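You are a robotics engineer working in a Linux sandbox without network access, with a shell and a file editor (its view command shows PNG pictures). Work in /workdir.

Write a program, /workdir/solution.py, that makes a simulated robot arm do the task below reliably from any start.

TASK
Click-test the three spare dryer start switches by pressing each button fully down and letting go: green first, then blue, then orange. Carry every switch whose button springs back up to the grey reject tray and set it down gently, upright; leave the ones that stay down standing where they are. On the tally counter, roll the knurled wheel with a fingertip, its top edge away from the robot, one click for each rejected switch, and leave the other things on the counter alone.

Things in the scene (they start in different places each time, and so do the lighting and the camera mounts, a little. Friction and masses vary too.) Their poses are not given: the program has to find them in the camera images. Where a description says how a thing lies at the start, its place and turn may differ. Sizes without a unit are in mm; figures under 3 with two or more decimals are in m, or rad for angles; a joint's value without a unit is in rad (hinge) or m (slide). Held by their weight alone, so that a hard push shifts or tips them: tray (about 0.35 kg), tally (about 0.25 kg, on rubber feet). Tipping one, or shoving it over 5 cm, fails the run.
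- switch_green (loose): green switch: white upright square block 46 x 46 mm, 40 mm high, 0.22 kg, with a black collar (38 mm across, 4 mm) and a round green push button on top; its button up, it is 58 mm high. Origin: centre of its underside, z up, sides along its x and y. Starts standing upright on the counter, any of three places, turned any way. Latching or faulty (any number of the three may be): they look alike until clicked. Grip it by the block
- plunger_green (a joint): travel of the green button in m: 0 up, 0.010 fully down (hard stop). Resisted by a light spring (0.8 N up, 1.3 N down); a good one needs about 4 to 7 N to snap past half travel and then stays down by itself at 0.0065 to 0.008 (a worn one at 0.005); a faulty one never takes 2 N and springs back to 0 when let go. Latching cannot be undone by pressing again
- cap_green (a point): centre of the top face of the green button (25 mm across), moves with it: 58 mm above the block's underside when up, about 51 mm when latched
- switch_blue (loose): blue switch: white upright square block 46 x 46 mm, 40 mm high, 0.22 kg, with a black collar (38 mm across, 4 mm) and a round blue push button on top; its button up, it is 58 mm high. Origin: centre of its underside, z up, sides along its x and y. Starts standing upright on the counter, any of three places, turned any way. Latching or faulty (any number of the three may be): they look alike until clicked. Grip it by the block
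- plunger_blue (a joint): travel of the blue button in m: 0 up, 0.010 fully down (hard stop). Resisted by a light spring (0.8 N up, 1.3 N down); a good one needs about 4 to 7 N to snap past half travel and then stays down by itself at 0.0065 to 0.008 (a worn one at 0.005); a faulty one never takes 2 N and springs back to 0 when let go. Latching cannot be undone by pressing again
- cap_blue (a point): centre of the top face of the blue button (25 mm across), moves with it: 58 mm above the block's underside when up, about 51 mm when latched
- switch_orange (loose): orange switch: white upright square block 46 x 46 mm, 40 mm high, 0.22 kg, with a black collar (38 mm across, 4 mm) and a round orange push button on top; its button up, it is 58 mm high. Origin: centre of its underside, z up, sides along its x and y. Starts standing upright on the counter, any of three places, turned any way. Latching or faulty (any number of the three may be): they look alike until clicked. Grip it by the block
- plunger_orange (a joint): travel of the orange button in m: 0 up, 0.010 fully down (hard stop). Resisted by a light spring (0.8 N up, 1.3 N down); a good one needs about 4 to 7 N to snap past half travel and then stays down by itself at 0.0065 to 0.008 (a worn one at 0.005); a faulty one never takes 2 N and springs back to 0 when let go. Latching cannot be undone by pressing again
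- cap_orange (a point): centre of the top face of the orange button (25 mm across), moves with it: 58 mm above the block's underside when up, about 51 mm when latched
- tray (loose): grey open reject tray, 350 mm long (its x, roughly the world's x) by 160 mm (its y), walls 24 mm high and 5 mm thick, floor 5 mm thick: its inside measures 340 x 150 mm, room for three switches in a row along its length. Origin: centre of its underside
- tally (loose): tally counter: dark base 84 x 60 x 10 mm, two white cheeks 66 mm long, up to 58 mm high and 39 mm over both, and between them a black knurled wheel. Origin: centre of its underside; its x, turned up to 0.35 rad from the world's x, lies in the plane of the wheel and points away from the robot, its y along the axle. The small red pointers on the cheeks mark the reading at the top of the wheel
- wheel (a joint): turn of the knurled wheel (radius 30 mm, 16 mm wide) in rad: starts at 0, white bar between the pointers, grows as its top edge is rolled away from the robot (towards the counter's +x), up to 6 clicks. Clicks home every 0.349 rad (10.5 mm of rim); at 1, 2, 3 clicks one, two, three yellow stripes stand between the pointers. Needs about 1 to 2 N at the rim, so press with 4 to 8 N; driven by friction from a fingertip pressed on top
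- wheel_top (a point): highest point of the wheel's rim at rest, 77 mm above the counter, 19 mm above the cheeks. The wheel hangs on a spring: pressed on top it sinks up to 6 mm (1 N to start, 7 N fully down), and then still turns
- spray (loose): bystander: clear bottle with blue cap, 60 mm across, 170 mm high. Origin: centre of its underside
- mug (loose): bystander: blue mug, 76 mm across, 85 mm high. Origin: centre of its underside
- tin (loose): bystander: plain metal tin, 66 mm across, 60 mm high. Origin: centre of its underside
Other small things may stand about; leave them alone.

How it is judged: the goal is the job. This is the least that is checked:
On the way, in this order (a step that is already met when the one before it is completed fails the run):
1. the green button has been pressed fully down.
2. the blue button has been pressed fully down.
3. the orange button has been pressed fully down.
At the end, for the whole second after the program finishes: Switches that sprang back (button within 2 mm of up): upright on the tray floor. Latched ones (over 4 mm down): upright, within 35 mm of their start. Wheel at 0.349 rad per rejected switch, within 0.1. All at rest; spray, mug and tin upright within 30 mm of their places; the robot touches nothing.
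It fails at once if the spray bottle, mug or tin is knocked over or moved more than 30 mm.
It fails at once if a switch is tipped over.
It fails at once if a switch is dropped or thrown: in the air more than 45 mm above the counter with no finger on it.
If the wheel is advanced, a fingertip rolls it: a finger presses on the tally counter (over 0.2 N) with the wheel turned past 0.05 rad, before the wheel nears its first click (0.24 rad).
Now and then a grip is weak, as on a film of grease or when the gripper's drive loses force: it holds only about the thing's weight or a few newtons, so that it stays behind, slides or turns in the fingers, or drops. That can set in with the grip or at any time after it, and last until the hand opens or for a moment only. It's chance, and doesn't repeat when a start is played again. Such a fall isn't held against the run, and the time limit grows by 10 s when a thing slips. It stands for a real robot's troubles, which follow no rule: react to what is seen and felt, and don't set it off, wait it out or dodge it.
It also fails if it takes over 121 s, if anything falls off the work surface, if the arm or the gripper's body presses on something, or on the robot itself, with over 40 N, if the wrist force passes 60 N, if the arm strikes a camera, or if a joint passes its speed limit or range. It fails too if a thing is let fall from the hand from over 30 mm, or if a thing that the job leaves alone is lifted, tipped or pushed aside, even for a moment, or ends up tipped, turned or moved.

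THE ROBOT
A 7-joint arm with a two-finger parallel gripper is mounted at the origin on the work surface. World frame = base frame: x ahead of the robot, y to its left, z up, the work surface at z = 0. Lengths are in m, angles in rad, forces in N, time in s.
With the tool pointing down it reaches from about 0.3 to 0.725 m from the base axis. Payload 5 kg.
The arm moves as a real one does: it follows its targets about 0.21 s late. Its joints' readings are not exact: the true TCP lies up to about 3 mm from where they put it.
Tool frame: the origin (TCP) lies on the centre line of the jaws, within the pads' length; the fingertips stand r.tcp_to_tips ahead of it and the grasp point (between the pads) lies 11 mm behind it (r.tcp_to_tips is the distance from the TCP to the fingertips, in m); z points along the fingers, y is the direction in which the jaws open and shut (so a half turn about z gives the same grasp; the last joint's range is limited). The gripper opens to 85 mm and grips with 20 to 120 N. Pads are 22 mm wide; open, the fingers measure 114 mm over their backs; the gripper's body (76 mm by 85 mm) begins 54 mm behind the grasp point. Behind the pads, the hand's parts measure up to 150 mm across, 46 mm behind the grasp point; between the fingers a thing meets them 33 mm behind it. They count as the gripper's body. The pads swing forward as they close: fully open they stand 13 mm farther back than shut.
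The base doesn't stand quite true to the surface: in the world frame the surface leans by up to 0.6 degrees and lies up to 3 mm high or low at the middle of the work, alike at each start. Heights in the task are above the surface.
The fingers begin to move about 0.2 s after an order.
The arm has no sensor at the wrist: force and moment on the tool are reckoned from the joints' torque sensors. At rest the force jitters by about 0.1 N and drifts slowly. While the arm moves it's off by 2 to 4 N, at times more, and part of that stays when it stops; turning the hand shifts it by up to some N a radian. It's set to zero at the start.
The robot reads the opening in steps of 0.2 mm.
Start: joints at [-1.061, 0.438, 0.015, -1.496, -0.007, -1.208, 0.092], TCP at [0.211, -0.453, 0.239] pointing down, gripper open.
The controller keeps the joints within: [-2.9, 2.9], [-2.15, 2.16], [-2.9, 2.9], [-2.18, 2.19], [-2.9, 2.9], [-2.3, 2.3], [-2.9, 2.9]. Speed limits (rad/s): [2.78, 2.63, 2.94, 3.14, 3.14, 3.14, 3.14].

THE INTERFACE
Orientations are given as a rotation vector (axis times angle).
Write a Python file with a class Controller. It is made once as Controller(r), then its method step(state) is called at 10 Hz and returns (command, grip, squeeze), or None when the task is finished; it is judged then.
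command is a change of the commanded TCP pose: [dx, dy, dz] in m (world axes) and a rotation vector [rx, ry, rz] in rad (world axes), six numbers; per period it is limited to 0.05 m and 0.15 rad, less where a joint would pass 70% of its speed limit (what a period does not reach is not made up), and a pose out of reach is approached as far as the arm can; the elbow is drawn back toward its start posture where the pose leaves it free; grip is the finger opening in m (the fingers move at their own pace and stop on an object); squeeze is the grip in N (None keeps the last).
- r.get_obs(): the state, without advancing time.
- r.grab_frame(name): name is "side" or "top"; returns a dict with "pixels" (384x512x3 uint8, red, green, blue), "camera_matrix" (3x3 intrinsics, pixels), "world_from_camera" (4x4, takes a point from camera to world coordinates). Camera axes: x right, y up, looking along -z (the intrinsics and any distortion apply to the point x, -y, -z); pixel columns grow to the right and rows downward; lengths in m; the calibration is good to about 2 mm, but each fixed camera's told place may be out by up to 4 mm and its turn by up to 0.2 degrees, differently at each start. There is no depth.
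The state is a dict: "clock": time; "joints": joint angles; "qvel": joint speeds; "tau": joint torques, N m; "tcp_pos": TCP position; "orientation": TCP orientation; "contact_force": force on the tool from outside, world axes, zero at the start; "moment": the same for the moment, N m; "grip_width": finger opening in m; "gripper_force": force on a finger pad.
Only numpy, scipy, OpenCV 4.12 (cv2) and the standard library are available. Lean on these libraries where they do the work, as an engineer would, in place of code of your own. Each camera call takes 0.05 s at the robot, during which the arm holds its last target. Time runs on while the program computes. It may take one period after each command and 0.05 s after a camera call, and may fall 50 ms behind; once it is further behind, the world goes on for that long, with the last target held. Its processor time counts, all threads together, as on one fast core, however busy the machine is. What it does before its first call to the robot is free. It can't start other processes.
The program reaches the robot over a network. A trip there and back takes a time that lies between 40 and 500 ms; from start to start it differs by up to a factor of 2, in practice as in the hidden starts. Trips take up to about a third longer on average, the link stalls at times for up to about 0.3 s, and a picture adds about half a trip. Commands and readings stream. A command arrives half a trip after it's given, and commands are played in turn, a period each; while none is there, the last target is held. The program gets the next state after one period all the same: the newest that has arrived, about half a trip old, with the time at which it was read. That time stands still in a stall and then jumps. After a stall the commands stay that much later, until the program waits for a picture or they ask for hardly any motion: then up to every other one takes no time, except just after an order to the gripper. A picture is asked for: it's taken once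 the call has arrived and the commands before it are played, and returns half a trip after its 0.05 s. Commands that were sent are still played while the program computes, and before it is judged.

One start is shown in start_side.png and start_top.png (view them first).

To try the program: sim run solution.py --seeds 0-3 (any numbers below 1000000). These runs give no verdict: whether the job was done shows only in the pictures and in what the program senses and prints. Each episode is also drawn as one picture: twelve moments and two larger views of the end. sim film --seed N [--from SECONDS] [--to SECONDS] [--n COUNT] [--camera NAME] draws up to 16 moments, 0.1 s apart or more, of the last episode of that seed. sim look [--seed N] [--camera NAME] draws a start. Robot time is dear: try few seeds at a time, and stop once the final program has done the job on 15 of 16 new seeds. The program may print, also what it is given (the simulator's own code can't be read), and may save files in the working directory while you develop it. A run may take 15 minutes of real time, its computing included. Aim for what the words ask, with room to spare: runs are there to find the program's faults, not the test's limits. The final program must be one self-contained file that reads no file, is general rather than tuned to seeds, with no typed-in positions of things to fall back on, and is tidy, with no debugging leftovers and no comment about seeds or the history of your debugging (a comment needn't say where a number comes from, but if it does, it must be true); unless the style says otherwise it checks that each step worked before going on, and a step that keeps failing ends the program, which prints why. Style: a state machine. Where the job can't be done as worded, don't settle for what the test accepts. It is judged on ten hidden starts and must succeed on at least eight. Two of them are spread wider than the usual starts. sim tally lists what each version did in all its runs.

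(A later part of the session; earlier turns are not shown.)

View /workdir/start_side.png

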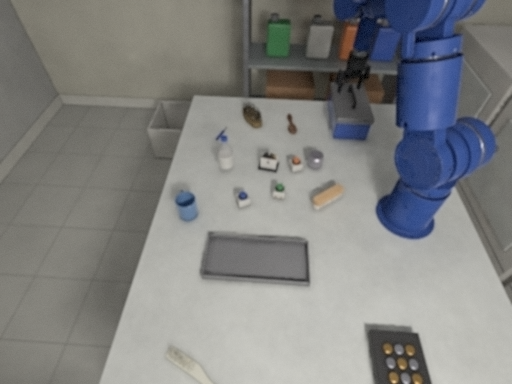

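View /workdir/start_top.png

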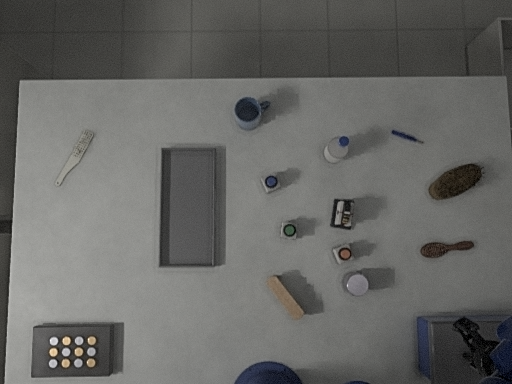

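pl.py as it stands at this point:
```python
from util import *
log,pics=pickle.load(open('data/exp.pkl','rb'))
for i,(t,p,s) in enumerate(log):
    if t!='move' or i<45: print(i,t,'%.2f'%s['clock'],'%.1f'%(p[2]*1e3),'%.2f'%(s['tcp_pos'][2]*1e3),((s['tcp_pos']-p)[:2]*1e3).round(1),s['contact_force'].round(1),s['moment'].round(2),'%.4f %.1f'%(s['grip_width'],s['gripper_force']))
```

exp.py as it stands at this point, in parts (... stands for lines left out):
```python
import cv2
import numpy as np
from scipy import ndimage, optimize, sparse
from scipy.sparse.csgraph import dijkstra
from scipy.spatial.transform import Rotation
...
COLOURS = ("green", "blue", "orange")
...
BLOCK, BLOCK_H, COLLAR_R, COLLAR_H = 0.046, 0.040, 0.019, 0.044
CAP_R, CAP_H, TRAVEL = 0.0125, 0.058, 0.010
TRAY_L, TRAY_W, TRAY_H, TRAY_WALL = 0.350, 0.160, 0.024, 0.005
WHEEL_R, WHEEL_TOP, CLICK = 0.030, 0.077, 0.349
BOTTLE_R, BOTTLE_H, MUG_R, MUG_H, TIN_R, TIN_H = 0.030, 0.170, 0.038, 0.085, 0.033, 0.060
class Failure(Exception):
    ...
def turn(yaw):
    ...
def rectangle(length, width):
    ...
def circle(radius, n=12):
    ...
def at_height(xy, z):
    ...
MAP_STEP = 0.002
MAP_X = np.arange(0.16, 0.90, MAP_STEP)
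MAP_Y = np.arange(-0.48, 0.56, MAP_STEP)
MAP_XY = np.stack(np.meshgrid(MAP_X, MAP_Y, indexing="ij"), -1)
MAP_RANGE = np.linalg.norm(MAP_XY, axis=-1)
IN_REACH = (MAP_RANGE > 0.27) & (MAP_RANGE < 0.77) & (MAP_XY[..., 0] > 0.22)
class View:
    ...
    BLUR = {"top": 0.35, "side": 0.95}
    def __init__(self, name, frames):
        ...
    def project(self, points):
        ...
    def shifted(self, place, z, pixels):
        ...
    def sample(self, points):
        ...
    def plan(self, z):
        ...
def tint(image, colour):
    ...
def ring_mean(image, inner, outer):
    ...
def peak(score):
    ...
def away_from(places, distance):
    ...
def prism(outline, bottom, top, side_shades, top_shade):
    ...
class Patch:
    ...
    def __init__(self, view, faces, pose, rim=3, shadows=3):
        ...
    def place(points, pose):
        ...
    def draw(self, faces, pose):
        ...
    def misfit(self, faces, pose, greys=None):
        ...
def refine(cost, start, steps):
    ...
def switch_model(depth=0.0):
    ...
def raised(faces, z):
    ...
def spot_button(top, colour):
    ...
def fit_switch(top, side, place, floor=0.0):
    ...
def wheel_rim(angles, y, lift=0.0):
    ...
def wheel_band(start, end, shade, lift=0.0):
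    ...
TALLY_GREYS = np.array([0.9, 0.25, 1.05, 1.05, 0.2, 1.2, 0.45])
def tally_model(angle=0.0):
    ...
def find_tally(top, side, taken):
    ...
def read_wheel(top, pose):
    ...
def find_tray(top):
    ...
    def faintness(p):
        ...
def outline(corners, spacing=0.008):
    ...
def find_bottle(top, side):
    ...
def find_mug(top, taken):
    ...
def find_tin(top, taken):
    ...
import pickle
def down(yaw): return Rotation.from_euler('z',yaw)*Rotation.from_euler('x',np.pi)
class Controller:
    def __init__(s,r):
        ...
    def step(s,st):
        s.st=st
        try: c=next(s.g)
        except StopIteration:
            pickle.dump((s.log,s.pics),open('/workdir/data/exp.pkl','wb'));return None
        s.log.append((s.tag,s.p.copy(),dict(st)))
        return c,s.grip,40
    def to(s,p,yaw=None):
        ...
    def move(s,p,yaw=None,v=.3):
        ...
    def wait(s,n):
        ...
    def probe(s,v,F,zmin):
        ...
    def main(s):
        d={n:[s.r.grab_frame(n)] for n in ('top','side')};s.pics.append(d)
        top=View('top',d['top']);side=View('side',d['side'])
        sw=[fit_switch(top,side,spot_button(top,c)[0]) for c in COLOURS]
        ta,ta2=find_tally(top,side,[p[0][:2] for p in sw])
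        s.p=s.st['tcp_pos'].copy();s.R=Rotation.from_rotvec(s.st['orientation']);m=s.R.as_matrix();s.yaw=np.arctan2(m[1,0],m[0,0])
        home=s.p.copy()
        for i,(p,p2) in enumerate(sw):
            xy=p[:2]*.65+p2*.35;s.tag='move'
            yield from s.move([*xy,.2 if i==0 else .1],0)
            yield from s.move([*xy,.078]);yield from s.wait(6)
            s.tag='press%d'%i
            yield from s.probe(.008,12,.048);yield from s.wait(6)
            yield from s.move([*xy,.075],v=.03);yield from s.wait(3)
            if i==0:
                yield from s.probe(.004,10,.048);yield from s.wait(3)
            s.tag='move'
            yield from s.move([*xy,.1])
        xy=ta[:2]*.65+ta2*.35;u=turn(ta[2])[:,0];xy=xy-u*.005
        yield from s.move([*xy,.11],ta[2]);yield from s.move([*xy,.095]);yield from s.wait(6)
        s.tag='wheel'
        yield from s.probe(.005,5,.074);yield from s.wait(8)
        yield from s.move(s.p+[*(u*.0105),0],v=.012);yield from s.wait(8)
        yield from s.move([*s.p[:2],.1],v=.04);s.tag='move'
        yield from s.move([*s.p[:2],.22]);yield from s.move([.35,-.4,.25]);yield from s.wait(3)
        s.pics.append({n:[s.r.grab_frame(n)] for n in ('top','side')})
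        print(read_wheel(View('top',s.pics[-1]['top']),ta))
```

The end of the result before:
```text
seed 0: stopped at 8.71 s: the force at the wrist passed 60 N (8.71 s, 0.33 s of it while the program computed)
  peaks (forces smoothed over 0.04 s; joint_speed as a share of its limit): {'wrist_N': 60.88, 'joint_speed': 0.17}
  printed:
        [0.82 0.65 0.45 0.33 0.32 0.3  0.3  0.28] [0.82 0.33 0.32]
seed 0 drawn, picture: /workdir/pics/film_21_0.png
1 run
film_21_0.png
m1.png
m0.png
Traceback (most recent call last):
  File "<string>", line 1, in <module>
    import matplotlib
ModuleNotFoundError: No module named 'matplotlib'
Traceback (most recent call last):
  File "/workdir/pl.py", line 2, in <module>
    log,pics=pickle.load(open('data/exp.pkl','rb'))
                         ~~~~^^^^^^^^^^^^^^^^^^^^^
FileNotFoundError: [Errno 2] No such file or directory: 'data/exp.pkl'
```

```bash
cd /workdir; python3 - <<'E'
s=open('exp.py').read()
s=s.replace("        return c,s.grip,40","        if s.tag!='move': pickle.dump((s.log,s.pics),open('/workdir/data/exp.pkl','wb')) if len(s.log)%3==0 and not s.pics[1:] else 0\n        return c,s.grip,40")
s=s.replace("s.move([*xy,.078])","s.move([*xy,.073])").replace("s.probe(.008,12,.048)","s.probe(.003,10,.052)").replace("s.probe(.004,10,.048)","s.probe(.003,8,.052)").replace("s.probe(.005,5,.074)","s.probe(.003,5,.078)").replace("[*xy,.095]","[*xy,.092]")
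open('exp.py','w').write(s)
E
sim run exp.py --seeds 0; python3 pl.py | cut -c1-110 | awk '{print}' > log.txt; wc log.txt; grep -v wheel log.txt | head -290
```

```text
seed 0: ran (61.52 s, 0.41 s of it while the program computed)
  peaks (forces smoothed over 0.04 s; joint_speed as a share of its limit): {'wrist_N': 44.2, 'joint_speed': 0.25}
  printed:
        [0.82 0.65 0.45 0.33 0.32 0.3  0.3  0.28] [0.82 0.33 0.32]
    (np.float64(0.20000000000000084), np.float32(1.0338534))
seed 0 drawn, picture: /workdir/pics/film_22_0.png
1 run
  474  7493 41369 log.txt
0 move 0.00 238.5 238.78 [-2.1 -1.8] [0. 0. 0.] [-0. -0. -0.] 0.0855 0.0
1 move 1.46 237.7 238.77 [-8.2 -7.1] [ 0.2 -0.2 -0. ] [-0.03 -0.04  0.  ] 0.0855 0.0
2 move 1.51 236.4 238.78 [-17.8 -15.5] [ 0.2 -0.1  0. ] [-0.02 -0.03 -0.01] 0.0855 0.0
3 move 1.61 234.7 238.77 [-30.5 -26.5] [ 0.2 -0.1 -0. ] [-0.02 -0.04 -0.  ] 0.0855 0.0
4 move 1.68 232.7 238.77 [-45.7 -39.7] [ 0.2 -0.  -0. ] [-0.01 -0.04 -0.01] 0.0855 0.0
5 move 1.78 230.4 238.76 [-63.2 -55. ] [ 0.2 -0.1 -0.1] [-0.02 -0.04 -0.01] 0.0855 0.0
6 move 1.95 227.9 238.33 [-81.9 -70.6] [ 0.3  0.8 -0.8] [ 0.19 -0.02  0.07] 0.0766 0.0
7 move 2.05 225.1 236.61 [-98.8 -84.1] [-0.6 -0.5 -1.1] [-0.05  0.08  0.  ] 0.0627 0.0
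8 move 2.16 222.3 235.70 [-110.5  -94.5] [-0.6  0.3 -1.3] [0.05 0.11 0.02] 0.0465 0.0
9 move 2.23 219.4 235.37 [-123.5 -106.8] [-2.2 -0.5 -0.8] [-0.06  0.38  0.  ] 0.0361 0.0
10 move 2.33 216.5 234.40 [-130.4 -114. ] [-1.7 -0.7 -1.3] [-0.12  0.35  0.  ] 0.0201 0.0
11 move 2.41 213.7 232.92 [-138.5 -121.3] [-2.5 -0.1 -0.9] [-0.02  0.45  0.04] 0.0071 0.0
12 move 2.54 210.9 229.83 [-135.5 -118.7] [-2.5  0.6 -1.2] [0.1  0.45 0.08] 0.0000 0.0
13 move 2.62 208.4 227.97 [-140.1 -122.8] [-2.4  1.1 -0.3] [0.19 0.41 0.1 ] 0.0000 0.0
14 move 2.70 206.1 225.81 [-140.6 -123.2] [-2.9  0.1 -2. ] [-0.03  0.56  0.07] 0.0000 0.0
15 move 2.87 204.0 222.16 [-120.1 -105.7] [-3.4 -1.  -0.9] [-0.18  0.6   0.06] 0.0000 0.0
16 move 2.90 202.4 221.94 [-125.5 -110.5] [-2.9 -0.2 -1.1] [-0.05  0.54  0.09] 0.0000 0.0
17 move 3.00 201.1 221.29 [-113.8  -99.9] [-3.  -0.7 -1.1] [-0.15  0.58  0.1 ] 0.0000 0.0
18 move 3.10 200.3 217.86 [-101.1  -85.3] [-3.9 -0.4 -0.7] [-0.11  0.69  0.12] 0.0000 0.0
19 move 3.24 200.0 213.62 [-74.8 -62.6] [-4.6 -0.7 -0.4] [-0.15  0.81  0.16] 0.0000 0.0
20 move 3.36 193.0 210.78 [-52.2 -44.6] [-6.2 -1.8 -0.9] [-0.36  1.1   0.22] 0.0000 0.0
21 move 3.47 174.8 208.24 [-36.3 -31.8] [-5.9  0.9  0.1] [0.14 1.06 0.28] 0.0000 0.0
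22 move 3.57 150.0 205.94 [-27.2 -24.3] [-6.  -1.8 -0.4] [-0.31  1.04  0.22] 0.0000 0.0
23 move 3.60 123.0 205.18 [-24.1 -21.9] [-6.  -3.  -1.9] [-0.57  1.05  0.23] 0.0000 0.0
24 move 3.70 98.2 203.05 [-14.5 -14. ] [-4.9 -1.3 -1.2] [-0.27  0.88  0.2 ] 0.0000 0.0
25 move 3.83 80.0 200.88 [-4.9 -4.7] [-5.7 -1.8 -0.1] [-0.31  0.98  0.25] 0.0000 0.0
26 move 3.96 73.0 197.70 [-1.   1.5] [-6.1 -1.  -0. ] [-0.22  1.07  0.27] 0.0000 0.0
27 move 4.03 73.0 193.36 [2.8 2.2] [-5.4 -0.7  0.5] [-0.18  0.97  0.26] 0.0000 0.0
28 move 4.13 73.0 179.33 [4.8 0.5] [-4.9 -2.   0.2] [-0.33  0.87  0.21] 0.0000 0.0
29 move 4.26 73.0 151.25 [ 3.6 -0.2] [-4.6 -2.6 -1.4] [-0.49  0.81  0.17] 0.0000 0.0
30 move 4.30 73.0 140.85 [ 3.5 -0. ] [-4.5 -1.6 -2.7] [-0.39  0.8   0.18] 0.0000 0.0
31 move 4.40 73.0 116.25 [3.1 0.6] [-5.5 -1.9 -1.7] [-0.39  0.96  0.21] 0.0000 0.0
32 move 4.54 73.0 88.91 [1.5 1.3] [-5.6 -0.5 -1.3] [-0.12  0.95  0.24] 0.0000 0.0
33 press0 4.60 72.7 82.22 [1.1 1.2] [-5.8 -1.4 -1. ] [-0.27  0.99  0.26] 0.0000 0.0
34 press0 4.73 72.4 76.45 [ 0.9 -0.7] [-5.6 -1.2 -0.6] [-0.22  0.97  0.24] 0.0000 0.0
35 press0 4.84 72.1 76.15 [ 1.1 -1.4] [-5.6 -1.6 -0.7] [-0.31  0.99  0.23] 0.0000 0.0
36 press0 4.94 71.8 75.52 [ 0.6 -1. ] [-6.2 -0.8 -1.7] [-0.21  1.09  0.27] 0.0000 0.0
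37 press0 5.03 71.5 74.39 [-0.4 -0.4] [-5.4 -1.7 -0.3] [-0.3   0.93  0.22] 0.0000 0.0
38 press0 5.10 71.2 73.55 [-1.2 -0.1] [-6.  -1.8 -0.3] [-0.32  1.03  0.25] 0.0000 0.0
39 press0 5.17 70.9 72.81 [-2.   0.3] [-6.5 -2.7  0.4] [-0.42  1.1   0.27] 0.0000 0.0
40 press0 5.35 70.6 72.54 [-1.4  0.1] [-5.9 -1.1 -0.6] [-0.21  1.02  0.25] 0.0000 0.0
41 press0 5.39 70.3 72.69 [-0.9 -0.1] [-5.2 -1.1 -0.2] [-0.18  0.89  0.22] 0.0000 0.0
42 press0 5.49 70.0 72.64 [-0.4 -0.2] [-5.4 -2.1 -0.5] [-0.38  0.93  0.22] 0.0000 0.0
43 press0 5.64 69.7 72.20 [-0.3 -0.2] [-5.9 -1.8 -0.8] [-0.34  1.02  0.24] 0.0000 0.0
44 press0 5.67 69.4 72.14 [-0.2 -0.2] [-5.3 -2.1 -0.6] [-0.38  0.92  0.22] 0.0000 0.0
45 press0 5.77 69.1 71.89 [-0.1 -0.3] [-5.5 -1.9 -0.6] [-0.35  0.96  0.22] 0.0000 0.0
46 press0 5.97 68.8 71.35 [ 0.  -0.3] [-5.1 -2.2 -0.8] [-0.4   0.88  0.2 ] 0.0000 0.0
47 press0 6.06 68.5 71.08 [ 0.1 -0.3] [-5.2 -1.3 -1. ] [-0.26  0.91  0.21] 0.0000 0.0
48 press0 6.09 68.2 71.00 [ 0.1 -0.3] [-5.2 -1.1 -1.7] [-0.24  0.91  0.21] 0.0000 0.0
49 press0 6.19 67.9 70.71 [ 0.1 -0.3] [-4.9 -1.4 -1.3] [-0.29  0.85  0.21] 0.0000 0.0
50 press0 6.36 67.6 70.21 [ 0.1 -0.3] [-4.6 -1.1 -1.2] [-0.22  0.81  0.21] 0.0000 0.0
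51 press0 6.46 67.3 69.92 [ 0.1 -0.3] [-4.9 -1.1 -0.8] [-0.22  0.85  0.21] 0.0000 0.0
52 press0 6.52 67.0 69.72 [ 0.1 -0.3] [-5.  -1.3 -0.7] [-0.25  0.86  0.21] 0.0000 0.0
53 press0 6.63 66.7 69.39 [ 0.1 -0.3] [-5.3 -1.  -0.5] [-0.2   0.92  0.22] 0.0000 0.0
54 press0 6.73 66.4 69.08 [ 0.1 -0.4] [-5.  -0.6 -0.9] [-0.13  0.88  0.23] 0.0000 0.0
55 press0 6.85 66.1 68.74 [ 0.1 -0.3] [-5.8 -0.4 -1.4] [-0.12  1.02  0.26] 0.0000 0.0
56 press0 6.97 65.8 68.40 [ 0.1 -0.3] [-6.2 -0.5 -0.6] [-0.11  1.06  0.27] 0.0000 0.0
57 press0 7.03 65.5 68.24 [ 0.1 -0.3] [-6.2 -0.9 -1.3] [-0.21  1.08  0.26] 0.0000 0.0
58 press0 7.12 65.2 67.93 [ 0.1 -0.3] [-6.4 -0.3 -0.5] [-0.05  1.11  0.28] 0.0000 0.0
59 press0 7.24 64.9 67.58 [ 0.1 -0.4] [-5.4 -0.1 -1.1] [-0.08  0.94  0.24] 0.0000 0.0
60 press0 7.33 64.6 67.30 [ 0.1 -0.3] [-5.6 -1.1 -1.2] [-0.23  0.96  0.24] 0.0000 0.0
61 press0 7.43 64.3 67.03 [ 0.1 -0.3] [-5.1 -1.7 -1.3] [-0.33  0.9   0.21] 0.0000 0.0
62 press0 7.55 64.0 66.66 [ 0.1 -0.3] [-4.5 -0.9 -1. ] [-0.19  0.79  0.21] 0.0000 0.0
63 press0 7.59 63.7 66.52 [ 0.1 -0.3] [-4.4 -0.8 -1.3] [-0.19  0.76  0.18] 0.0000 0.0
64 press0 7.69 63.4 66.24 [ 0.1 -0.3] [-4.1 -0.6 -1.2] [-0.14  0.72  0.17] 0.0000 0.0
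65 press0 7.86 63.1 65.75 [ 0.1 -0.4] [-3.7 -0.7 -0.9] [-0.14  0.63  0.16] 0.0000 0.0
66 press0 7.96 62.8 65.45 [ 0.1 -0.3] [-4.3 -0.9 -1.1] [-0.2   0.75  0.18] 0.0000 0.0
67 press0 8.03 62.5 65.22 [ 0.1 -0.3] [-4.1 -0.8 -0.7] [-0.15  0.69  0.16] 0.0000 0.0
68 press0 8.17 62.2 64.82 [ 0.1 -0.3] [-4.2 -0.6  0.1] [-0.12  0.72  0.19] 0.0000 0.3
69 press0 8.27 61.9 64.55 [ 0.1 -0.4] [-5.  -1.   0.5] [-0.17  0.86  0.19] 0.0000 0.3
70 press0 8.36 61.6 64.26 [ 0.1 -0.3] [-5.1 -1.5  1. ] [-0.23  0.85  0.2 ] 0.0000 0.3
71 press0 8.44 61.3 63.99 [ 0.1 -0.3] [-5.6 -1.4  1. ] [-0.21  0.93  0.22] 0.0000 0.4
72 press0 8.52 61.0 63.77 [ 0.1 -0.3] [-5.1 -1.5  0.9] [-0.23  0.87  0.2 ] 0.0000 0.4
73 press0 8.65 60.7 63.39 [ 0.1 -0.3] [-5.4 -1.5  0.8] [-0.24  0.93  0.21] 0.0000 0.4
74 press0 8.76 60.4 63.04 [ 0.1 -0.3] [-5.1 -1.3  0.3] [-0.23  0.87  0.21] 0.0000 0.4
75 press0 8.82 60.1 62.87 [ 0.1 -0.4] [-5.5 -1.   0.4] [-0.18  0.93  0.24] 0.0000 0.4
76 press0 8.91 59.8 62.59 [ 0.1 -0.3] [-5.3 -1.2  0.6] [-0.19  0.9   0.23] 0.0000 0.4
77 press0 9.06 59.5 62.15 [ 0.1 -0.3] [-6.5 -2.   0.4] [-0.35  1.12  0.26] 0.0000 0.4
78 press0 9.16 59.2 61.84 [ 0.1 -0.3] [-6.1 -1.8  0.5] [-0.31  1.05  0.25] 0.0000 0.4
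79 press0 9.25 58.9 61.57 [ 0.1 -0.3] [-6.2 -2.   1.2] [-0.32  1.06  0.25] 0.0000 0.4
80 press0 9.35 58.6 61.28 [ 0.1 -0.3] [-5.3 -1.7  1.1] [-0.25  0.91  0.21] 0.0000 0.4
81 press0 9.45 58.3 60.96 [ 0.1 -0.3] [-6.1 -1.8  0.7] [-0.29  1.03  0.25] 0.0000 0.4
82 press0 9.57 58.0 60.61 [ 0.1 -0.3] [-5.8 -2.1  0.4] [-0.38  0.99  0.23] 0.0000 0.4
83 press0 9.66 57.7 60.34 [ 0.1 -0.4] [-6.  -2.7  0.7] [-0.46  1.03  0.22] 0.0000 0.4
84 press0 9.76 57.4 60.03 [ 0.1 -0.3] [-5.7 -3.   0.4] [-0.52  0.96  0.22] 0.0000 0.5
85 press0 9.78 57.1 59.98 [ 0.1 -0.3] [-5.8 -3.3  0.5] [-0.56  1.01  0.21] 0.0000 0.5
86 press0 9.88 56.8 59.66 [ 0.1 -0.4] [-5.6 -3.   1.1] [-0.48  0.96  0.21] 0.0000 0.5
87 press0 10.04 56.5 59.20 [ 0.1 -0.3] [-6.3 -3.   1.3] [-0.47  1.06  0.25] 0.0000 0.5
88 press0 10.17 56.2 58.83 [ 0.1 -0.3] [-5.2 -2.   1.5] [-0.3   0.87  0.21] 0.0000 0.5
89 press0 10.26 55.9 58.54 [ 0.1 -0.3] [-5.3 -2.6  1.3] [-0.43  0.89  0.21] 0.0000 0.5
90 press0 10.34 55.6 58.29 [ 0.1 -0.3] [-5.3 -2.5  1.5] [-0.41  0.89  0.2 ] 0.0000 0.5
91 press0 10.44 55.3 58.00 [ 0.1 -0.3] [-5.3 -1.9  1.2] [-0.3   0.9   0.21] 0.0000 0.5
92 press0 10.53 55.0 57.75 [ 0.1 -0.3] [-5.7 -1.6  1. ] [-0.25  0.97  0.24] 0.0000 0.5
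93 press0 10.62 54.7 57.44 [ 0.1 -0.3] [-5.3 -1.5  1.5] [-0.23  0.89  0.22] 0.0000 0.5
94 press0 10.72 54.4 57.14 [ 0.1 -0.3] [-5.2 -1.6  1.9] [-0.2   0.86  0.23] 0.0000 0.5
95 press0 10.78 54.1 56.97 [ 0.1 -0.3] [-5.5 -1.4  1.9] [-0.19  0.92  0.21] 0.0000 0.5
96 press0 10.88 53.8 56.67 [ 0.1 -0.3] [-5.6 -1.1  2.1] [-0.13  0.94  0.24] 0.0000 0.5
97 press0 11.07 53.5 56.12 [ 0.1 -0.3] [-5.5 -1.2  0.8] [-0.21  0.93  0.24] 0.0000 0.6
98 press0 11.17 53.2 55.82 [ 0.1 -0.3] [-6.  -1.6  0.1] [-0.31  1.03  0.25] 0.0000 0.6
99 press0 11.25 52.9 55.57 [ 0.1 -0.3] [-6.3 -1.7  0.1] [-0.32  1.09  0.26] 0.0000 0.6
100 press0 11.36 52.6 55.25 [ 0.1 -0.4] [-6.9 -1.5 -0.3] [-0.31  1.21  0.29] 0.0000 0.6
101 press0 11.46 52.3 54.94 [ 0.1 -0.3] [-6.1 -1.6 -0.3] [-0.32  1.07  0.27] 0.0000 0.6
102 press0 11.56 52.0 54.66 [ 0.1 -0.3] [-6.5 -0.6  3.2] [-0.11  1.11  0.27] 0.0000 2.2
103 press0 11.65 51.7 54.56 [ 0.2 -0.4] [-7.3  0.2  7. ] [0.04 1.27 0.26] 0.0000 4.0
104 press0 11.76 51.7 54.43 [ 0.2 -0.4] [-7.8  0.7 10.9] [0.16 1.37 0.25] 0.0000 5.9
105 press0 11.86 51.7 54.31 [ 0.2 -0.4] [-8.1  1.6 14.2] [0.29 1.44 0.23] 0.0000 7.8
106 press0 11.96 51.7 54.19 [ 0.2 -0.4] [-8.1  2.4 18. ] [0.47 1.47 0.22] 0.0000 9.7
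107 press0 12.06 51.7 54.07 [ 0.2 -0.4] [-9.1  2.9 21.7] [0.57 1.66 0.2 ] 0.0000 11.6
108 press0 12.14 51.7 53.99 [ 0.2 -0.5] [-9.6  3.4 25.1] [0.67 1.75 0.2 ] 0.0000 13.2
109 press0 12.24 51.7 53.88 [ 0.2 -0.5] [-10.5   4.4  29. ] [0.86 1.93 0.22] 0.0000 15.1
110 press0 12.33 52.2 53.79 [ 0.2 -0.5] [-11.3   5.3  31.5] [1.02 2.1  0.23] 0.0000 16.3
111 press0 12.46 53.4 53.76 [ 0.3 -0.5] [-11.7   5.5  32.4] [1.06 2.17 0.23] 0.0000 16.8
112 press0 12.57 55.3 53.75 [ 0.3 -0.5] [-11.6   5.5  32.6] [1.08 2.15 0.24] 0.0000 16.9
113 press0 12.67 57.7 53.74 [ 0.2 -0.5] [-11.7   5.6  32.8] [1.09 2.15 0.23] 0.0000 16.9
114 press0 12.74 60.5 53.75 [ 0.3 -0.5] [-11.7   5.7  32.9] [1.11 2.17 0.23] 0.0000 17.0
115 press0 12.82 63.4 53.73 [ 0.3 -0.5] [-11.7   5.8  32.9] [1.11 2.17 0.23] 0.0000 17.0
116 press0 12.90 66.2 53.75 [ 0.3 -0.5] [-12.    5.7  32.5] [1.1  2.23 0.23] 0.0000 16.8
117 press0 13.06 69.0 53.85 [ 0.4 -0.6] [-11.    4.4  30. ] [0.85 2.04 0.21] 0.0000 15.3
118 press0 13.13 71.4 53.98 [ 0.6 -0.8] [-11.    3.3  26. ] [0.67 2.02 0.22] 0.0000 13.2
119 press0 13.24 73.3 54.16 [ 0.9 -1. ] [-10.7   1.3  19.4] [0.26 1.94 0.24] 0.0000 10.1
120 press0 13.34 74.5 54.39 [ 1.4 -1.2] [-10.5  -0.6  12.6] [-0.07  1.91  0.29] 0.0000 6.6
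121 press0 13.45 75.0 55.12 [ 1.2 -0.9] [-6.4 -1.3  0.5] [-0.25  1.08  0.32] -0.0000 0.5
122 press0 13.55 75.0 57.90 [-0.2 -0.4] [-4.9 -1.1 -0.8] [-0.27  0.82  0.24] -0.0000 0.4
123 press0 13.67 75.0 63.78 [-0.2 -0.4] [-5.7 -0.7 -0.2] [-0.15  0.98  0.22] 0.0000 0.2
124 press0 13.77 75.0 68.45 [ 0.5 -0.7] [-4.6 -1.4 -2. ] [-0.34  0.82  0.2 ] 0.0000 0.0
125 press0 13.87 74.7 71.55 [ 0.6 -0.7] [-6.5 -0.4  0.3] [-0.06  1.14  0.3 ] 0.0000 0.0
126 press0 13.93 74.4 72.70 [ 0.5 -0.7] [-6.6 -1.3 -0.5] [-0.25  1.14  0.29] 0.0000 0.0
127 press0 14.03 74.1 74.03 [ 0.3 -0.6] [-6.  -0.6 -1.1] [-0.15  1.06  0.26] 0.0000 0.0
128 press0 14.14 73.8 74.86 [ 0.1 -0.5] [-6.1 -0.5 -0.9] [-0.12  1.06  0.27] 0.0000 0.0
129 press0 14.25 73.5 75.18 [ 0.1 -0.5] [-6.2 -0.8 -0.4] [-0.15  1.06  0.27] 0.0000 0.0
130 press0 14.36 73.2 75.25 [ 0.  -0.5] [-6.3 -1.1 -0.6] [-0.21  1.08  0.27] 0.0000 0.0
131 press0 14.46 72.9 75.28 [ 0.  -0.4] [-6.2 -1.6 -0.6] [-0.28  1.07  0.27] 0.0000 0.0
132 press0 14.56 72.6 75.29 [ 0.2 -0.1] [-6.7 -1.8 -0.9] [-0.33  1.16  0.3 ] 0.0000 0.0
133 press0 14.67 72.3 75.28 [0.3 0.2] [-6.  -1.7 -1.2] [-0.34  1.04  0.25] 0.0000 0.0
134 press0 14.75 72.0 75.27 [0.3 0.2] [-6.1 -1.8 -1.4] [-0.35  1.06  0.25] 0.0000 0.0
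135 press0 14.85 71.7 75.27 [0.3 0.2] [-6.  -1.8 -1.4] [-0.36  1.03  0.25] 0.0000 0.0
136 press0 14.94 71.4 75.27 [0.3 0.2] [-5.9 -1.8 -1.4] [-0.37  1.02  0.24] 0.0000 0.0
137 press0 15.06 71.1 75.27 [0.3 0.3] [-6.  -1.8 -1.3] [-0.37  1.04  0.23] 0.0000 0.0
138 press0 15.16 70.8 75.30 [0.1 0. ] [-6.5 -2.4 -1.4] [-0.49  1.13  0.27] 0.0000 0.0
139 press0 15.26 70.5 75.41 [-0.2 -0.6] [-6.5 -2.1 -0.5] [-0.39  1.04  0.23] 0.0000 0.0
140 press0 15.35 70.2 75.44 [ 0.9 -1. ] [-5.3 -2.2 -1.2] [-0.41  0.94  0.22] 0.0000 0.0
141 press0 15.43 69.9 75.31 [ 1.2 -1.1] [-5.7 -2.5 -1.5] [-0.51  1.    0.22] 0.0000 0.0
142 press0 15.46 69.6 75.13 [ 1.2 -1.1] [-6.1 -2.  -1.2] [-0.41  1.08  0.24] 0.0000 0.0
143 press0 15.56 69.3 73.95 [ 1.1 -1.1] [-5.5 -2.9 -1.3] [-0.54  0.96  0.2 ] 0.0000 0.0
144 press0 15.68 69.0 72.70 [ 0.9 -1. ] [-3.9 -1.3 -1.4] [-0.28  0.69  0.15] 0.0000 0.0
145 press0 15.85 68.7 72.01 [ 1.1 -1. ] [-5.  -1.1 -1. ] [-0.23  0.87  0.21] 0.0000 0.0
146 press0 15.93 68.4 71.86 [ 1.2 -1.1] [-5.  -0.  -1.3] [-0.05  0.88  0.23] 0.0000 0.0
147 press0 16.04 68.1 71.43 [ 1.2 -0.8] [-4.8 -1.  -0.7] [-0.18  0.84  0.21] 0.0000 0.0
148 press0 16.14 67.8 70.70 [ 0.4 -0.5] [-6.  -0.9 -0.7] [-0.18  1.04  0.26] 0.0000 0.0
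149 press0 16.24 67.5 70.24 [ 0.1 -0.4] [-5.5 -1.1 -0.1] [-0.18  0.93  0.23] 0.0000 0.0
150 press0 16.33 67.2 69.96 [ 0.2 -0.4] [-6.4 -1.1  0.2] [-0.18  1.1   0.28] 0.0000 0.0
151 press0 16.40 66.9 69.75 [ 0.2 -0.4] [-6.5 -1.5 -0.3] [-0.25  1.1   0.29] 0.0000 0.0
152 press0 16.57 66.6 69.19 [ 0.1 -0.4] [-5.  -0.9 -0.8] [-0.19  0.88  0.22] 0.0000 0.0
153 press0 16.67 66.3 68.88 [ 0.1 -0.4] [-5.6 -0.6 -1. ] [-0.15  0.97  0.25] 0.0000 0.0
154 press0 16.77 66.0 68.58 [ 0.1 -0.4] [-5.8 -0.8 -1.4] [-0.18  1.01  0.25] 0.0000 0.0
155 press0 16.82 65.7 68.39 [ 0.2 -0.2] [-5.2 -1.1 -1.4] [-0.23  0.91  0.22] 0.0000 0.0
156 press0 16.93 65.4 68.10 [0.3 0.2] [-4.6 -2.1 -0.9] [-0.39  0.81  0.18] 0.0000 0.0
157 press0 17.07 65.1 67.66 [0.4 0.3] [-4.9 -1.8 -0.2] [-0.31  0.85  0.2 ] 0.0000 0.0
158 press0 17.16 64.8 67.39 [0.4 0.3] [-5.2 -1.9 -0.2] [-0.33  0.89  0.2 ] 0.0000 0.0
159 press0 17.26 64.5 67.07 [0.4 0.3] [-5.4 -2.2 -0.7] [-0.41  0.93  0.21] 0.0000 0.0
160 press0 17.36 64.2 66.77 [0.4 0.3] [-5.3 -2.4 -0.7] [-0.45  0.92  0.2 ] 0.0000 0.0
161 press0 17.41 63.9 66.62 [0.4 0.3] [-5.1 -3.1 -0.8] [-0.56  0.89  0.19] 0.0000 0.0
162 press0 17.51 63.6 66.31 [0.4 0.3] [-5.6 -4.  -1.4] [-0.76  0.98  0.19] 0.0000 0.0
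163 press0 17.67 63.3 65.99 [-0.1 -0.6] [-6.9 -3.  -2.5] [-0.61  1.2   0.27] 0.0000 0.0
164 press0 17.77 63.0 65.69 [-0.1 -0.7] [-7.  -1.7 -2.1] [-0.38  1.23  0.29] 0.0000 0.0
165 press0 17.79 62.7 65.63 [-0.1 -0.7] [-6.9 -1.4 -1.7] [-0.32  1.2   0.29] 0.0000 0.0
166 press0 17.89 62.4 65.32 [-0.1 -0.6] [-6.3 -1.1 -2.1] [-0.28  1.1   0.27] 0.0000 0.0
167 press0 18.06 62.1 64.79 [-0.1 -0.6] [-5.3 -1.2 -0.3] [-0.21  0.91  0.22] 0.0000 0.1
168 press0 18.15 61.8 64.56 [-0.1 -0.7] [-5.2 -1.1 -0.1] [-0.22  0.89  0.21] 0.0000 0.3
169 press0 18.20 61.5 64.40 [-0.1 -0.6] [-5.8 -1.5 -0.5] [-0.31  1.    0.23] 0.0000 0.3
170 press0 18.30 61.2 64.08 [-0.1 -0.6] [-5.2 -2.  -0.3] [-0.38  0.91  0.2 ] 0.0000 0.4
171 press0 18.38 60.9 63.86 [-0.  -0.6] [-5.7 -2.5 -0.1] [-0.47  0.99  0.21] 0.0000 0.4
172 press0 18.54 60.6 63.32 [-0.1 -0.7] [-5.2 -2.5  1.1] [-0.4   0.9   0.19] 0.0000 0.4
173 press0 18.65 60.3 63.01 [-0.  -0.6] [-5.8 -2.2  0.5] [-0.38  1.01  0.22] -0.0000 0.4
174 press0 18.75 60.0 62.70 [-0.  -0.6] [-6.5 -2.3 -0.2] [-0.43  1.13  0.24] -0.0000 0.4
175 press0 18.85 59.7 62.39 [-0.  -0.6] [-6.  -2.5 -0. ] [-0.45  1.06  0.22] -0.0000 0.4
176 press0 18.91 59.4 62.21 [-0.1 -0.6] [-5.1 -3.  -0. ] [-0.56  0.89  0.17] -0.0000 0.4
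177 press0 19.01 59.1 61.92 [-0.  -0.6] [-5.7 -3.  -0.1] [-0.55  0.97  0.2 ] -0.0000 0.4
178 press0 19.16 58.8 61.47 [-0.  -0.6] [-5.2 -2.6  0.1] [-0.48  0.92  0.17] -0.0000 0.4
179 press0 19.26 58.5 61.14 [-0.  -0.6] [-5.4 -2.   0.1] [-0.39  0.94  0.19] -0.0000 0.4
180 press0 19.37 58.2 60.82 [-0.  -0.6] [-6.6 -2.7 -0.8] [-0.54  1.16  0.24] -0.0000 0.4
181 press0 19.43 57.9 60.61 [ 0.  -0.6] [-6.2 -2.2 -0.5] [-0.46  1.09  0.22] -0.0000 0.4
182 press0 19.50 57.6 60.42 [-0.  -0.6] [-5.8 -2.  -0.3] [-0.4   1.02  0.2 ] -0.0000 0.4
183 press0 19.66 57.3 59.94 [ 0.  -0.6] [-5.7 -0.8  0.8] [-0.16  0.99  0.21] -0.0000 0.5
184 press0 19.74 57.0 59.68 [ 0.  -0.6] [-5.7 -1.2  1.1] [-0.2   0.98  0.2 ] -0.0000 0.5
185 press0 19.84 56.7 59.40 [ 0.1 -0.6] [-5.9 -1.3  0.8] [-0.24  1.05  0.21] -0.0000 0.5
186 press0 19.95 56.4 59.08 [ 0.2 -0.4] [-5.9 -2.   1.2] [-0.33  1.01  0.23] -0.0000 0.5
187 press0 20.02 56.1 58.86 [ 0.4 -0.1] [-5.3 -1.6  1.2] [-0.27  0.9   0.2 ] -0.0000 0.5
188 press0 20.16 55.8 58.42 [0.5 0.3] [-5.2 -1.4  1.1] [-0.26  0.9   0.23] -0.0000 0.5
189 press0 20.26 55.5 58.10 [0.5 0.3] [-5.2 -1.8  0.5] [-0.34  0.9   0.23] -0.0000 0.5
190 press0 20.34 55.2 57.87 [0.5 0.3] [-5.2 -2.4  0.8] [-0.44  0.89  0.22] -0.0000 0.5
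191 press0 20.47 54.9 57.47 [0.5 0.3] [-4.1 -2.7  0.4] [-0.49  0.69  0.16] -0.0000 0.5
192 press0 20.56 54.6 57.18 [0.4 0.3] [-3.6 -2.9  0.5] [-0.54  0.59  0.15] -0.0000 0.5
193 press0 20.66 54.3 56.89 [0.4 0.3] [-3.3 -2.4  0.1] [-0.47  0.56  0.13] -0.0000 0.5
194 press0 20.73 54.0 56.65 [0.4 0.3] [-3.6 -2.   0.8] [-0.38  0.6   0.17] -0.0000 0.5
195 press0 20.82 53.7 56.39 [0.4 0.3] [-4.2 -2.2  1.1] [-0.39  0.71  0.19] -0.0000 0.5
196 press0 20.90 53.4 56.14 [0.4 0.3] [-4.6 -2.4  0.5] [-0.46  0.77  0.22] -0.0000 0.5
197 press0 21.05 53.1 55.74 [ 0.1 -0.1] [-5.  -0.9  0.5] [-0.15  0.85  0.24] 0.0000 0.6
198 press0 21.17 52.8 55.42 [-0.1 -0.4] [-5.  -0.7  1.2] [-0.08  0.84  0.24] 0.0000 0.6
199 press0 21.23 52.5 55.24 [-0.1 -0.4] [-5.1 -0.5  1.7] [-0.03  0.86  0.24] 0.0000 0.6
200 press0 21.32 52.2 54.95 [-0.1 -0.4] [-5.9  0.1  1.5] [0.06 0.99 0.27] 0.0000 0.6
201 press0 21.47 51.9 54.59 [-0.1 -0.4] [-6.2  1.1  6.2] [0.25 1.06 0.25] 0.0000 3.1
202 press0 21.57 51.9 54.48 [-0.1 -0.4] [-6.9  1.6  9.4] [0.33 1.19 0.23] 0.0000 4.9
203 press0 21.64 51.9 54.40 [-0.  -0.4] [-7.5  2.  11.7] [0.37 1.33 0.22] 0.0000 6.3
204 press0 21.67 51.9 54.38 [-0.  -0.5] [-7.6  2.  12.6] [0.38 1.36 0.23] 0.0000 6.8
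226 press1 23.88 72.7 85.16 [ 1.9 -2.5] [-5.  -1.3 -0.9] [-0.27  0.92  0.22] 0.0000 0.0
227 press1 24.04 72.4 74.79 [-1. -2.] [-4.1 -1.7 -1.8] [-0.34  0.68  0.15] 0.0000 0.0
228 press1 24.06 72.1 74.48 [-1.  -1.9] [-4.7 -2.2 -2.6] [-0.46  0.83  0.18] 0.0000 0.0
229 press1 24.06 71.8 74.48 [-1.  -1.9] [-4.7 -2.2 -2.6] [-0.46  0.83  0.18] 0.0000 0.0
230 press1 24.31 71.5 73.86 [ 0.1 -1. ] [-4.3 -2.6 -0.3] [-0.45  0.72  0.17] 0.0000 0.0
231 press1 24.45 71.2 73.58 [ 0.2 -0.2] [-5.8 -2.9 -0.1] [-0.5   1.    0.22] 0.0000 0.0
232 press1 24.50 70.9 73.52 [0.2 0.1] [-6.4 -1.8 -0.4] [-0.32  1.11  0.27] 0.0000 0.0
233 press1 24.65 70.6 73.46 [0.3 0.2] [-6.4 -1.2  0.1] [-0.19  1.08  0.28] 0.0000 0.0
234 press1 24.76 70.3 73.39 [0.4 0.2] [-7.  -0.9 -0.2] [-0.16  1.19  0.31] 0.0000 0.0
235 press1 24.82 70.0 73.34 [0.4 0.2] [-6.7 -0.8 -0.1] [-0.15  1.15  0.3 ] 0.0000 0.0
236 press1 24.92 69.7 73.29 [0.5 0.3] [-7.  -1.1 -0.2] [-0.19  1.2   0.31] 0.0000 0.0
237 press1 25.07 69.4 73.02 [0.6 0.3] [-6.4 -1.4 -0.6] [-0.27  1.12  0.28] 0.0000 0.0
238 press1 25.13 69.1 72.46 [0.4 0.3] [-5.6 -1.2 -1.1] [-0.25  0.97  0.25] 0.0000 0.0
239 press1 25.26 68.8 71.48 [0.1 0.3] [-6.2 -1.7 -1.1] [-0.34  1.08  0.25] 0.0000 0.0
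240 press1 25.36 68.5 71.14 [0.1 0.3] [-5.9 -1.2 -1.1] [-0.24  1.03  0.25] 0.0000 0.0
241 press1 25.46 68.2 71.00 [0.2 0.1] [-5.7 -1.5 -0.9] [-0.26  0.99  0.25] 0.0000 0.0
242 press1 25.55 67.9 70.81 [0.3 0. ] [-6.2 -1.6 -0. ] [-0.25  1.07  0.27] 0.0000 0.0
243 press1 25.64 67.6 70.53 [0.3 0.1] [-5.7 -1.5 -0. ] [-0.25  0.98  0.24] 0.0000 0.0
244 press1 25.71 67.3 70.31 [0.2 0. ] [-5.8 -1.6  0.6] [-0.24  0.99  0.24] 0.0000 0.0
245 press1 25.78 67.0 70.04 [0.2 0.1] [-5.9 -1.6  1.2] [-0.22  0.98  0.26] 0.0000 0.0
246 press1 25.78 66.7 70.04 [0.2 0.1] [-5.9 -1.6  1.2] [-0.22  0.98  0.26] 0.0000 0.0
247 press1 26.05 66.4 69.23 [0.2 0.1] [-5.6 -1.5  1.7] [-0.16  0.92  0.24] 0.0000 0.0
248 press1 26.17 66.1 68.91 [0.2 0.1] [-5.4 -2.   0.9] [-0.32  0.91  0.22] 0.0000 0.0
249 press1 26.27 65.8 68.59 [0.2 0.1] [-5.8 -2.2  0. ] [-0.36  0.99  0.23] 0.0000 0.0
250 press1 26.34 65.5 68.36 [0.2 0.1] [-5.9 -2.2 -0.3] [-0.38  1.03  0.24] 0.0000 0.0
251 press1 26.44 65.2 68.05 [0.2 0.1] [-6.4 -2.7  0.1] [-0.47  1.09  0.25] 0.0000 0.0
252 press1 26.50 64.9 67.87 [0.2 0.1] [-6.7 -2.7  0.2] [-0.45  1.13  0.25] 0.0000 0.0
253 press1 26.60 64.6 67.58 [0.2 0.1] [-6.6 -3.  -0.5] [-0.52  1.12  0.26] 0.0000 0.0
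254 press1 26.75 64.3 67.12 [0.2 0.2] [-6.  -3.1 -0.9] [-0.56  1.04  0.22] 0.0000 0.0
255 press1 26.85 64.0 66.83 [0.3 0.2] [-6.4 -3.4 -0.7] [-0.62  1.09  0.25] 0.0000 0.0
256 press1 26.92 63.7 66.63 [0.3 0.2] [-6.2 -3.3 -0.9] [-0.59  1.07  0.25] 0.0000 0.0
257 press1 26.92 63.4 66.63 [0.3 0.2] [-6.2 -3.3 -0.9] [-0.59  1.07  0.25] 0.0000 0.0
258 press1 27.16 63.1 66.08 [ 0.1 -0.5] [-5.  -2.1 -1. ] [-0.38  0.86  0.19] 0.0000 0.0
259 press1 27.26 62.8 65.77 [ 0.1 -0.5] [-4.7 -1.5 -1.2] [-0.31  0.81  0.18] 0.0000 0.0
260 press1 27.36 62.5 65.47 [ 0.1 -0.5] [-4.7 -2.  -1.6] [-0.41  0.82  0.18] 0.0000 0.0
261 press1 27.47 62.2 65.15 [ 0.1 -0.5] [-4.9 -1.6  0.1] [-0.29  0.85  0.19] 0.0000 0.3
262 press1 27.57 61.9 64.85 [ 0.1 -0.4] [-5.1 -1.4  0.4] [-0.22  0.87  0.2 ] 0.0000 0.3
263 press1 27.67 61.6 64.55 [ 0.1 -0.4] [-5.5 -1.4  0. ] [-0.27  0.94  0.23] 0.0000 0.3
264 press1 27.76 61.3 64.26 [ 0.1 -0.4] [-5.8 -1.9 -0.4] [-0.39  1.    0.23] -0.0000 0.4
265 press1 27.84 61.0 64.02 [ 0.1 -0.4] [-6.2 -1.5  0. ] [-0.3   1.06  0.26] -0.0000 0.4
266 press1 27.93 60.7 63.72 [ 0.1 -0.4] [-6.7 -1.5  0.1] [-0.29  1.15  0.29] -0.0000 0.4
267 press1 28.07 60.4 63.33 [ 0.1 -0.4] [-6.2 -1.9  0.3] [-0.35  1.06  0.25] -0.0000 0.4
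268 press1 28.12 60.1 63.16 [ 0.1 -0.4] [-6.5 -1.8  0.7] [-0.33  1.11  0.28] -0.0000 0.4
269 press1 28.19 59.8 62.96 [ 0.1 -0.4] [-6.4 -2.1  0. ] [-0.39  1.1   0.26] -0.0000 0.4
270 press1 28.30 59.5 62.62 [ 0.1 -0.4] [-6.3 -1.9  0.2] [-0.37  1.1   0.26] -0.0000 0.4
271 press1 28.42 59.2 62.26 [ 0.1 -0.4] [-5.7 -2.1  0.5] [-0.4   0.97  0.22] -0.0000 0.4
272 press1 28.42 58.9 62.26 [ 0.1 -0.4] [-5.7 -2.1  0.5] [-0.4   0.97  0.22] -0.0000 0.4
273 press1 28.42 58.6 62.26 [ 0.1 -0.4] [-5.7 -2.1  0.5] [-0.4   0.97  0.22] -0.0000 0.4
274 press1 28.75 58.3 61.27 [ 0.1 -0.3] [-4.6 -1.4  0.6] [-0.27  0.79  0.2 ] -0.0000 0.4
275 press1 28.82 58.0 61.05 [ 0.1 -0.3] [-5.3 -0.9  0. ] [-0.2   0.93  0.23] -0.0000 0.4
276 press1 28.92 57.7 60.73 [ 0.1 -0.3] [-5.4 -1.5  0.5] [-0.28  0.92  0.22] -0.0000 0.4
277 press1 29.06 57.4 60.26 [ 0.1 -0. ] [-5.5 -1.9  0.1] [-0.37  0.94  0.23] -0.0000 0.5
278 press1 29.16 57.1 59.98 [ 0.1 -0. ] [-5.5 -3.   0.7] [-0.53  0.96  0.22] -0.0000 0.5
279 press1 29.24 56.8 59.74 [ 0.1 -0. ] [-5.3 -2.9  0.2] [-0.53  0.92  0.21] -0.0000 0.5
280 press1 29.34 56.5 59.43 [ 0.1 -0. ] [-5.3 -2.6  0.5] [-0.49  0.92  0.23] -0.0000 0.5
281 press1 29.45 56.2 59.09 [0.1 0. ] [-5.1 -2.8 -0.1] [-0.56  0.88  0.21] -0.0000 0.5
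282 press1 29.56 55.9 58.76 [0.1 0. ] [-5.9 -2.4  0.1] [-0.46  1.    0.25] -0.0000 0.5
283 press1 29.65 55.6 58.49 [0.1 0. ] [-5.3 -2.7 -0.7] [-0.56  0.94  0.24] -0.0000 0.5
284 press1 29.75 55.3 58.16 [0.1 0.1] [-4.9 -2.2 -0.3] [-0.46  0.86  0.21] -0.0000 0.5
285 press1 29.81 55.0 58.02 [0.1 0.1] [-5.2 -1.6 -0.2] [-0.35  0.9   0.24] -0.0000 0.5
286 press1 29.91 54.7 57.70 [0.1 0. ] [-5.7 -1.5 -0.1] [-0.31  0.99  0.26] -0.0000 0.5
287 press1 30.02 54.4 57.38 [0.1 0.1] [-5.2 -1.7  0.3] [-0.34  0.9   0.23] -0.0000 0.5
288 press1 30.14 54.1 56.98 [0.1 0.1] [-4.7 -2.   1.2] [-0.36  0.8   0.2 ] -0.0000 0.5
289 press1 30.15 53.8 56.96 [0.1 0.1] [-4.9 -2.   1. ] [-0.36  0.83  0.21] -0.0000 0.5
290 press1 30.33 53.5 56.40 [0.1 0.1] [-4.6 -2.4  0.8] [-0.44  0.78  0.19] -0.0000 0.6
291 press1 30.43 53.2 56.10 [0.1 0.1] [-4.  -2.5  0.7] [-0.45  0.69  0.17] -0.0000 0.6
292 press1 30.56 52.9 55.71 [0.1 0.1] [-4.4 -2.8  0.8] [-0.51  0.73  0.17] -0.0000 0.6
293 press1 30.66 52.6 55.42 [0.1 0.1] [-4.6 -2.4  1.1] [-0.43  0.78  0.18] -0.0000 0.6
294 press1 30.74 52.3 55.17 [0.1 0.1] [-5.  -2.   2.2] [-0.34  0.83  0.21] -0.0000 1.0
295 press1 30.84 52.0 54.99 [0.1 0.1] [-5.5 -2.2  8.2] [-0.34  0.95  0.19] -0.0000 3.6
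296 press1 30.95 52.0 54.91 [ 0.2 -0.1] [-6.5  1.6 10.5] [0.4  1.11 0.22] -0.0000 4.9
297 press1 31.06 52.0 54.78 [ 0.3 -0.3] [-6.8  1.6 13.8] [0.4 1.2 0.2] -0.0000 6.8
298 press1 31.15 52.0 54.65 [ 0.3 -0.3] [-7.5  1.8 18. ] [0.43 1.32 0.19] -0.0000 8.7
299 press1 31.23 52.0 54.58 [ 0.3 -0.3] [-8.2  1.9 20.5] [0.42 1.5  0.17] -0.0000 10.3
300 press1 31.31 52.0 54.48 [ 0.3 -0.3] [-8.5  2.  23.2] [0.46 1.57 0.17] -0.0000 11.7
301 press1 31.41 52.0 54.37 [ 0.4 -0.3] [-9.6  2.2 27.2] [0.48 1.77 0.17] -0.0000 13.7
302 press1 31.51 52.5 54.24 [ 0.4 -0.3] [-11.    2.3  31.1] [0.5  2.03 0.19] -0.0000 15.6
303 press1 31.59 53.7 54.15 [ 0.4 -0.3] [-11.7   2.3  33.9] [0.5  2.18 0.19] -0.0000 16.9
304 press1 31.69 55.6 54.13 [ 0.4 -0.3] [-12.    2.4  35.2] [0.51 2.24 0.2 ] -0.0000 17.6
305 press1 31.82 58.0 54.12 [ 0.4 -0.3] [-12.3   2.3  35.7] [0.51 2.28 0.19] -0.0000 17.7
306 press1 31.82 60.7 54.12 [ 0.4 -0.3] [-12.3   2.3  35.7] [0.51 2.28 0.19] -0.0000 17.7
307 press1 32.02 63.5 54.11 [ 0.4 -0.3] [-12.2   2.3  36. ] [0.51 2.27 0.19] -0.0000 17.9
308 press1 32.15 66.3 54.11 [ 0.4 -0.3] [-12.2   2.3  36. ] [0.51 2.26 0.18] -0.0000 17.9
309 press1 32.25 69.0 54.10 [ 0.4 -0.3] [-12.2   2.3  36. ] [0.51 2.29 0.19] -0.0000 17.9
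310 press1 32.33 71.4 54.08 [ 0.4 -0.3] [-12.3   2.3  35.9] [0.51 2.29 0.18] -0.0000 17.9
```

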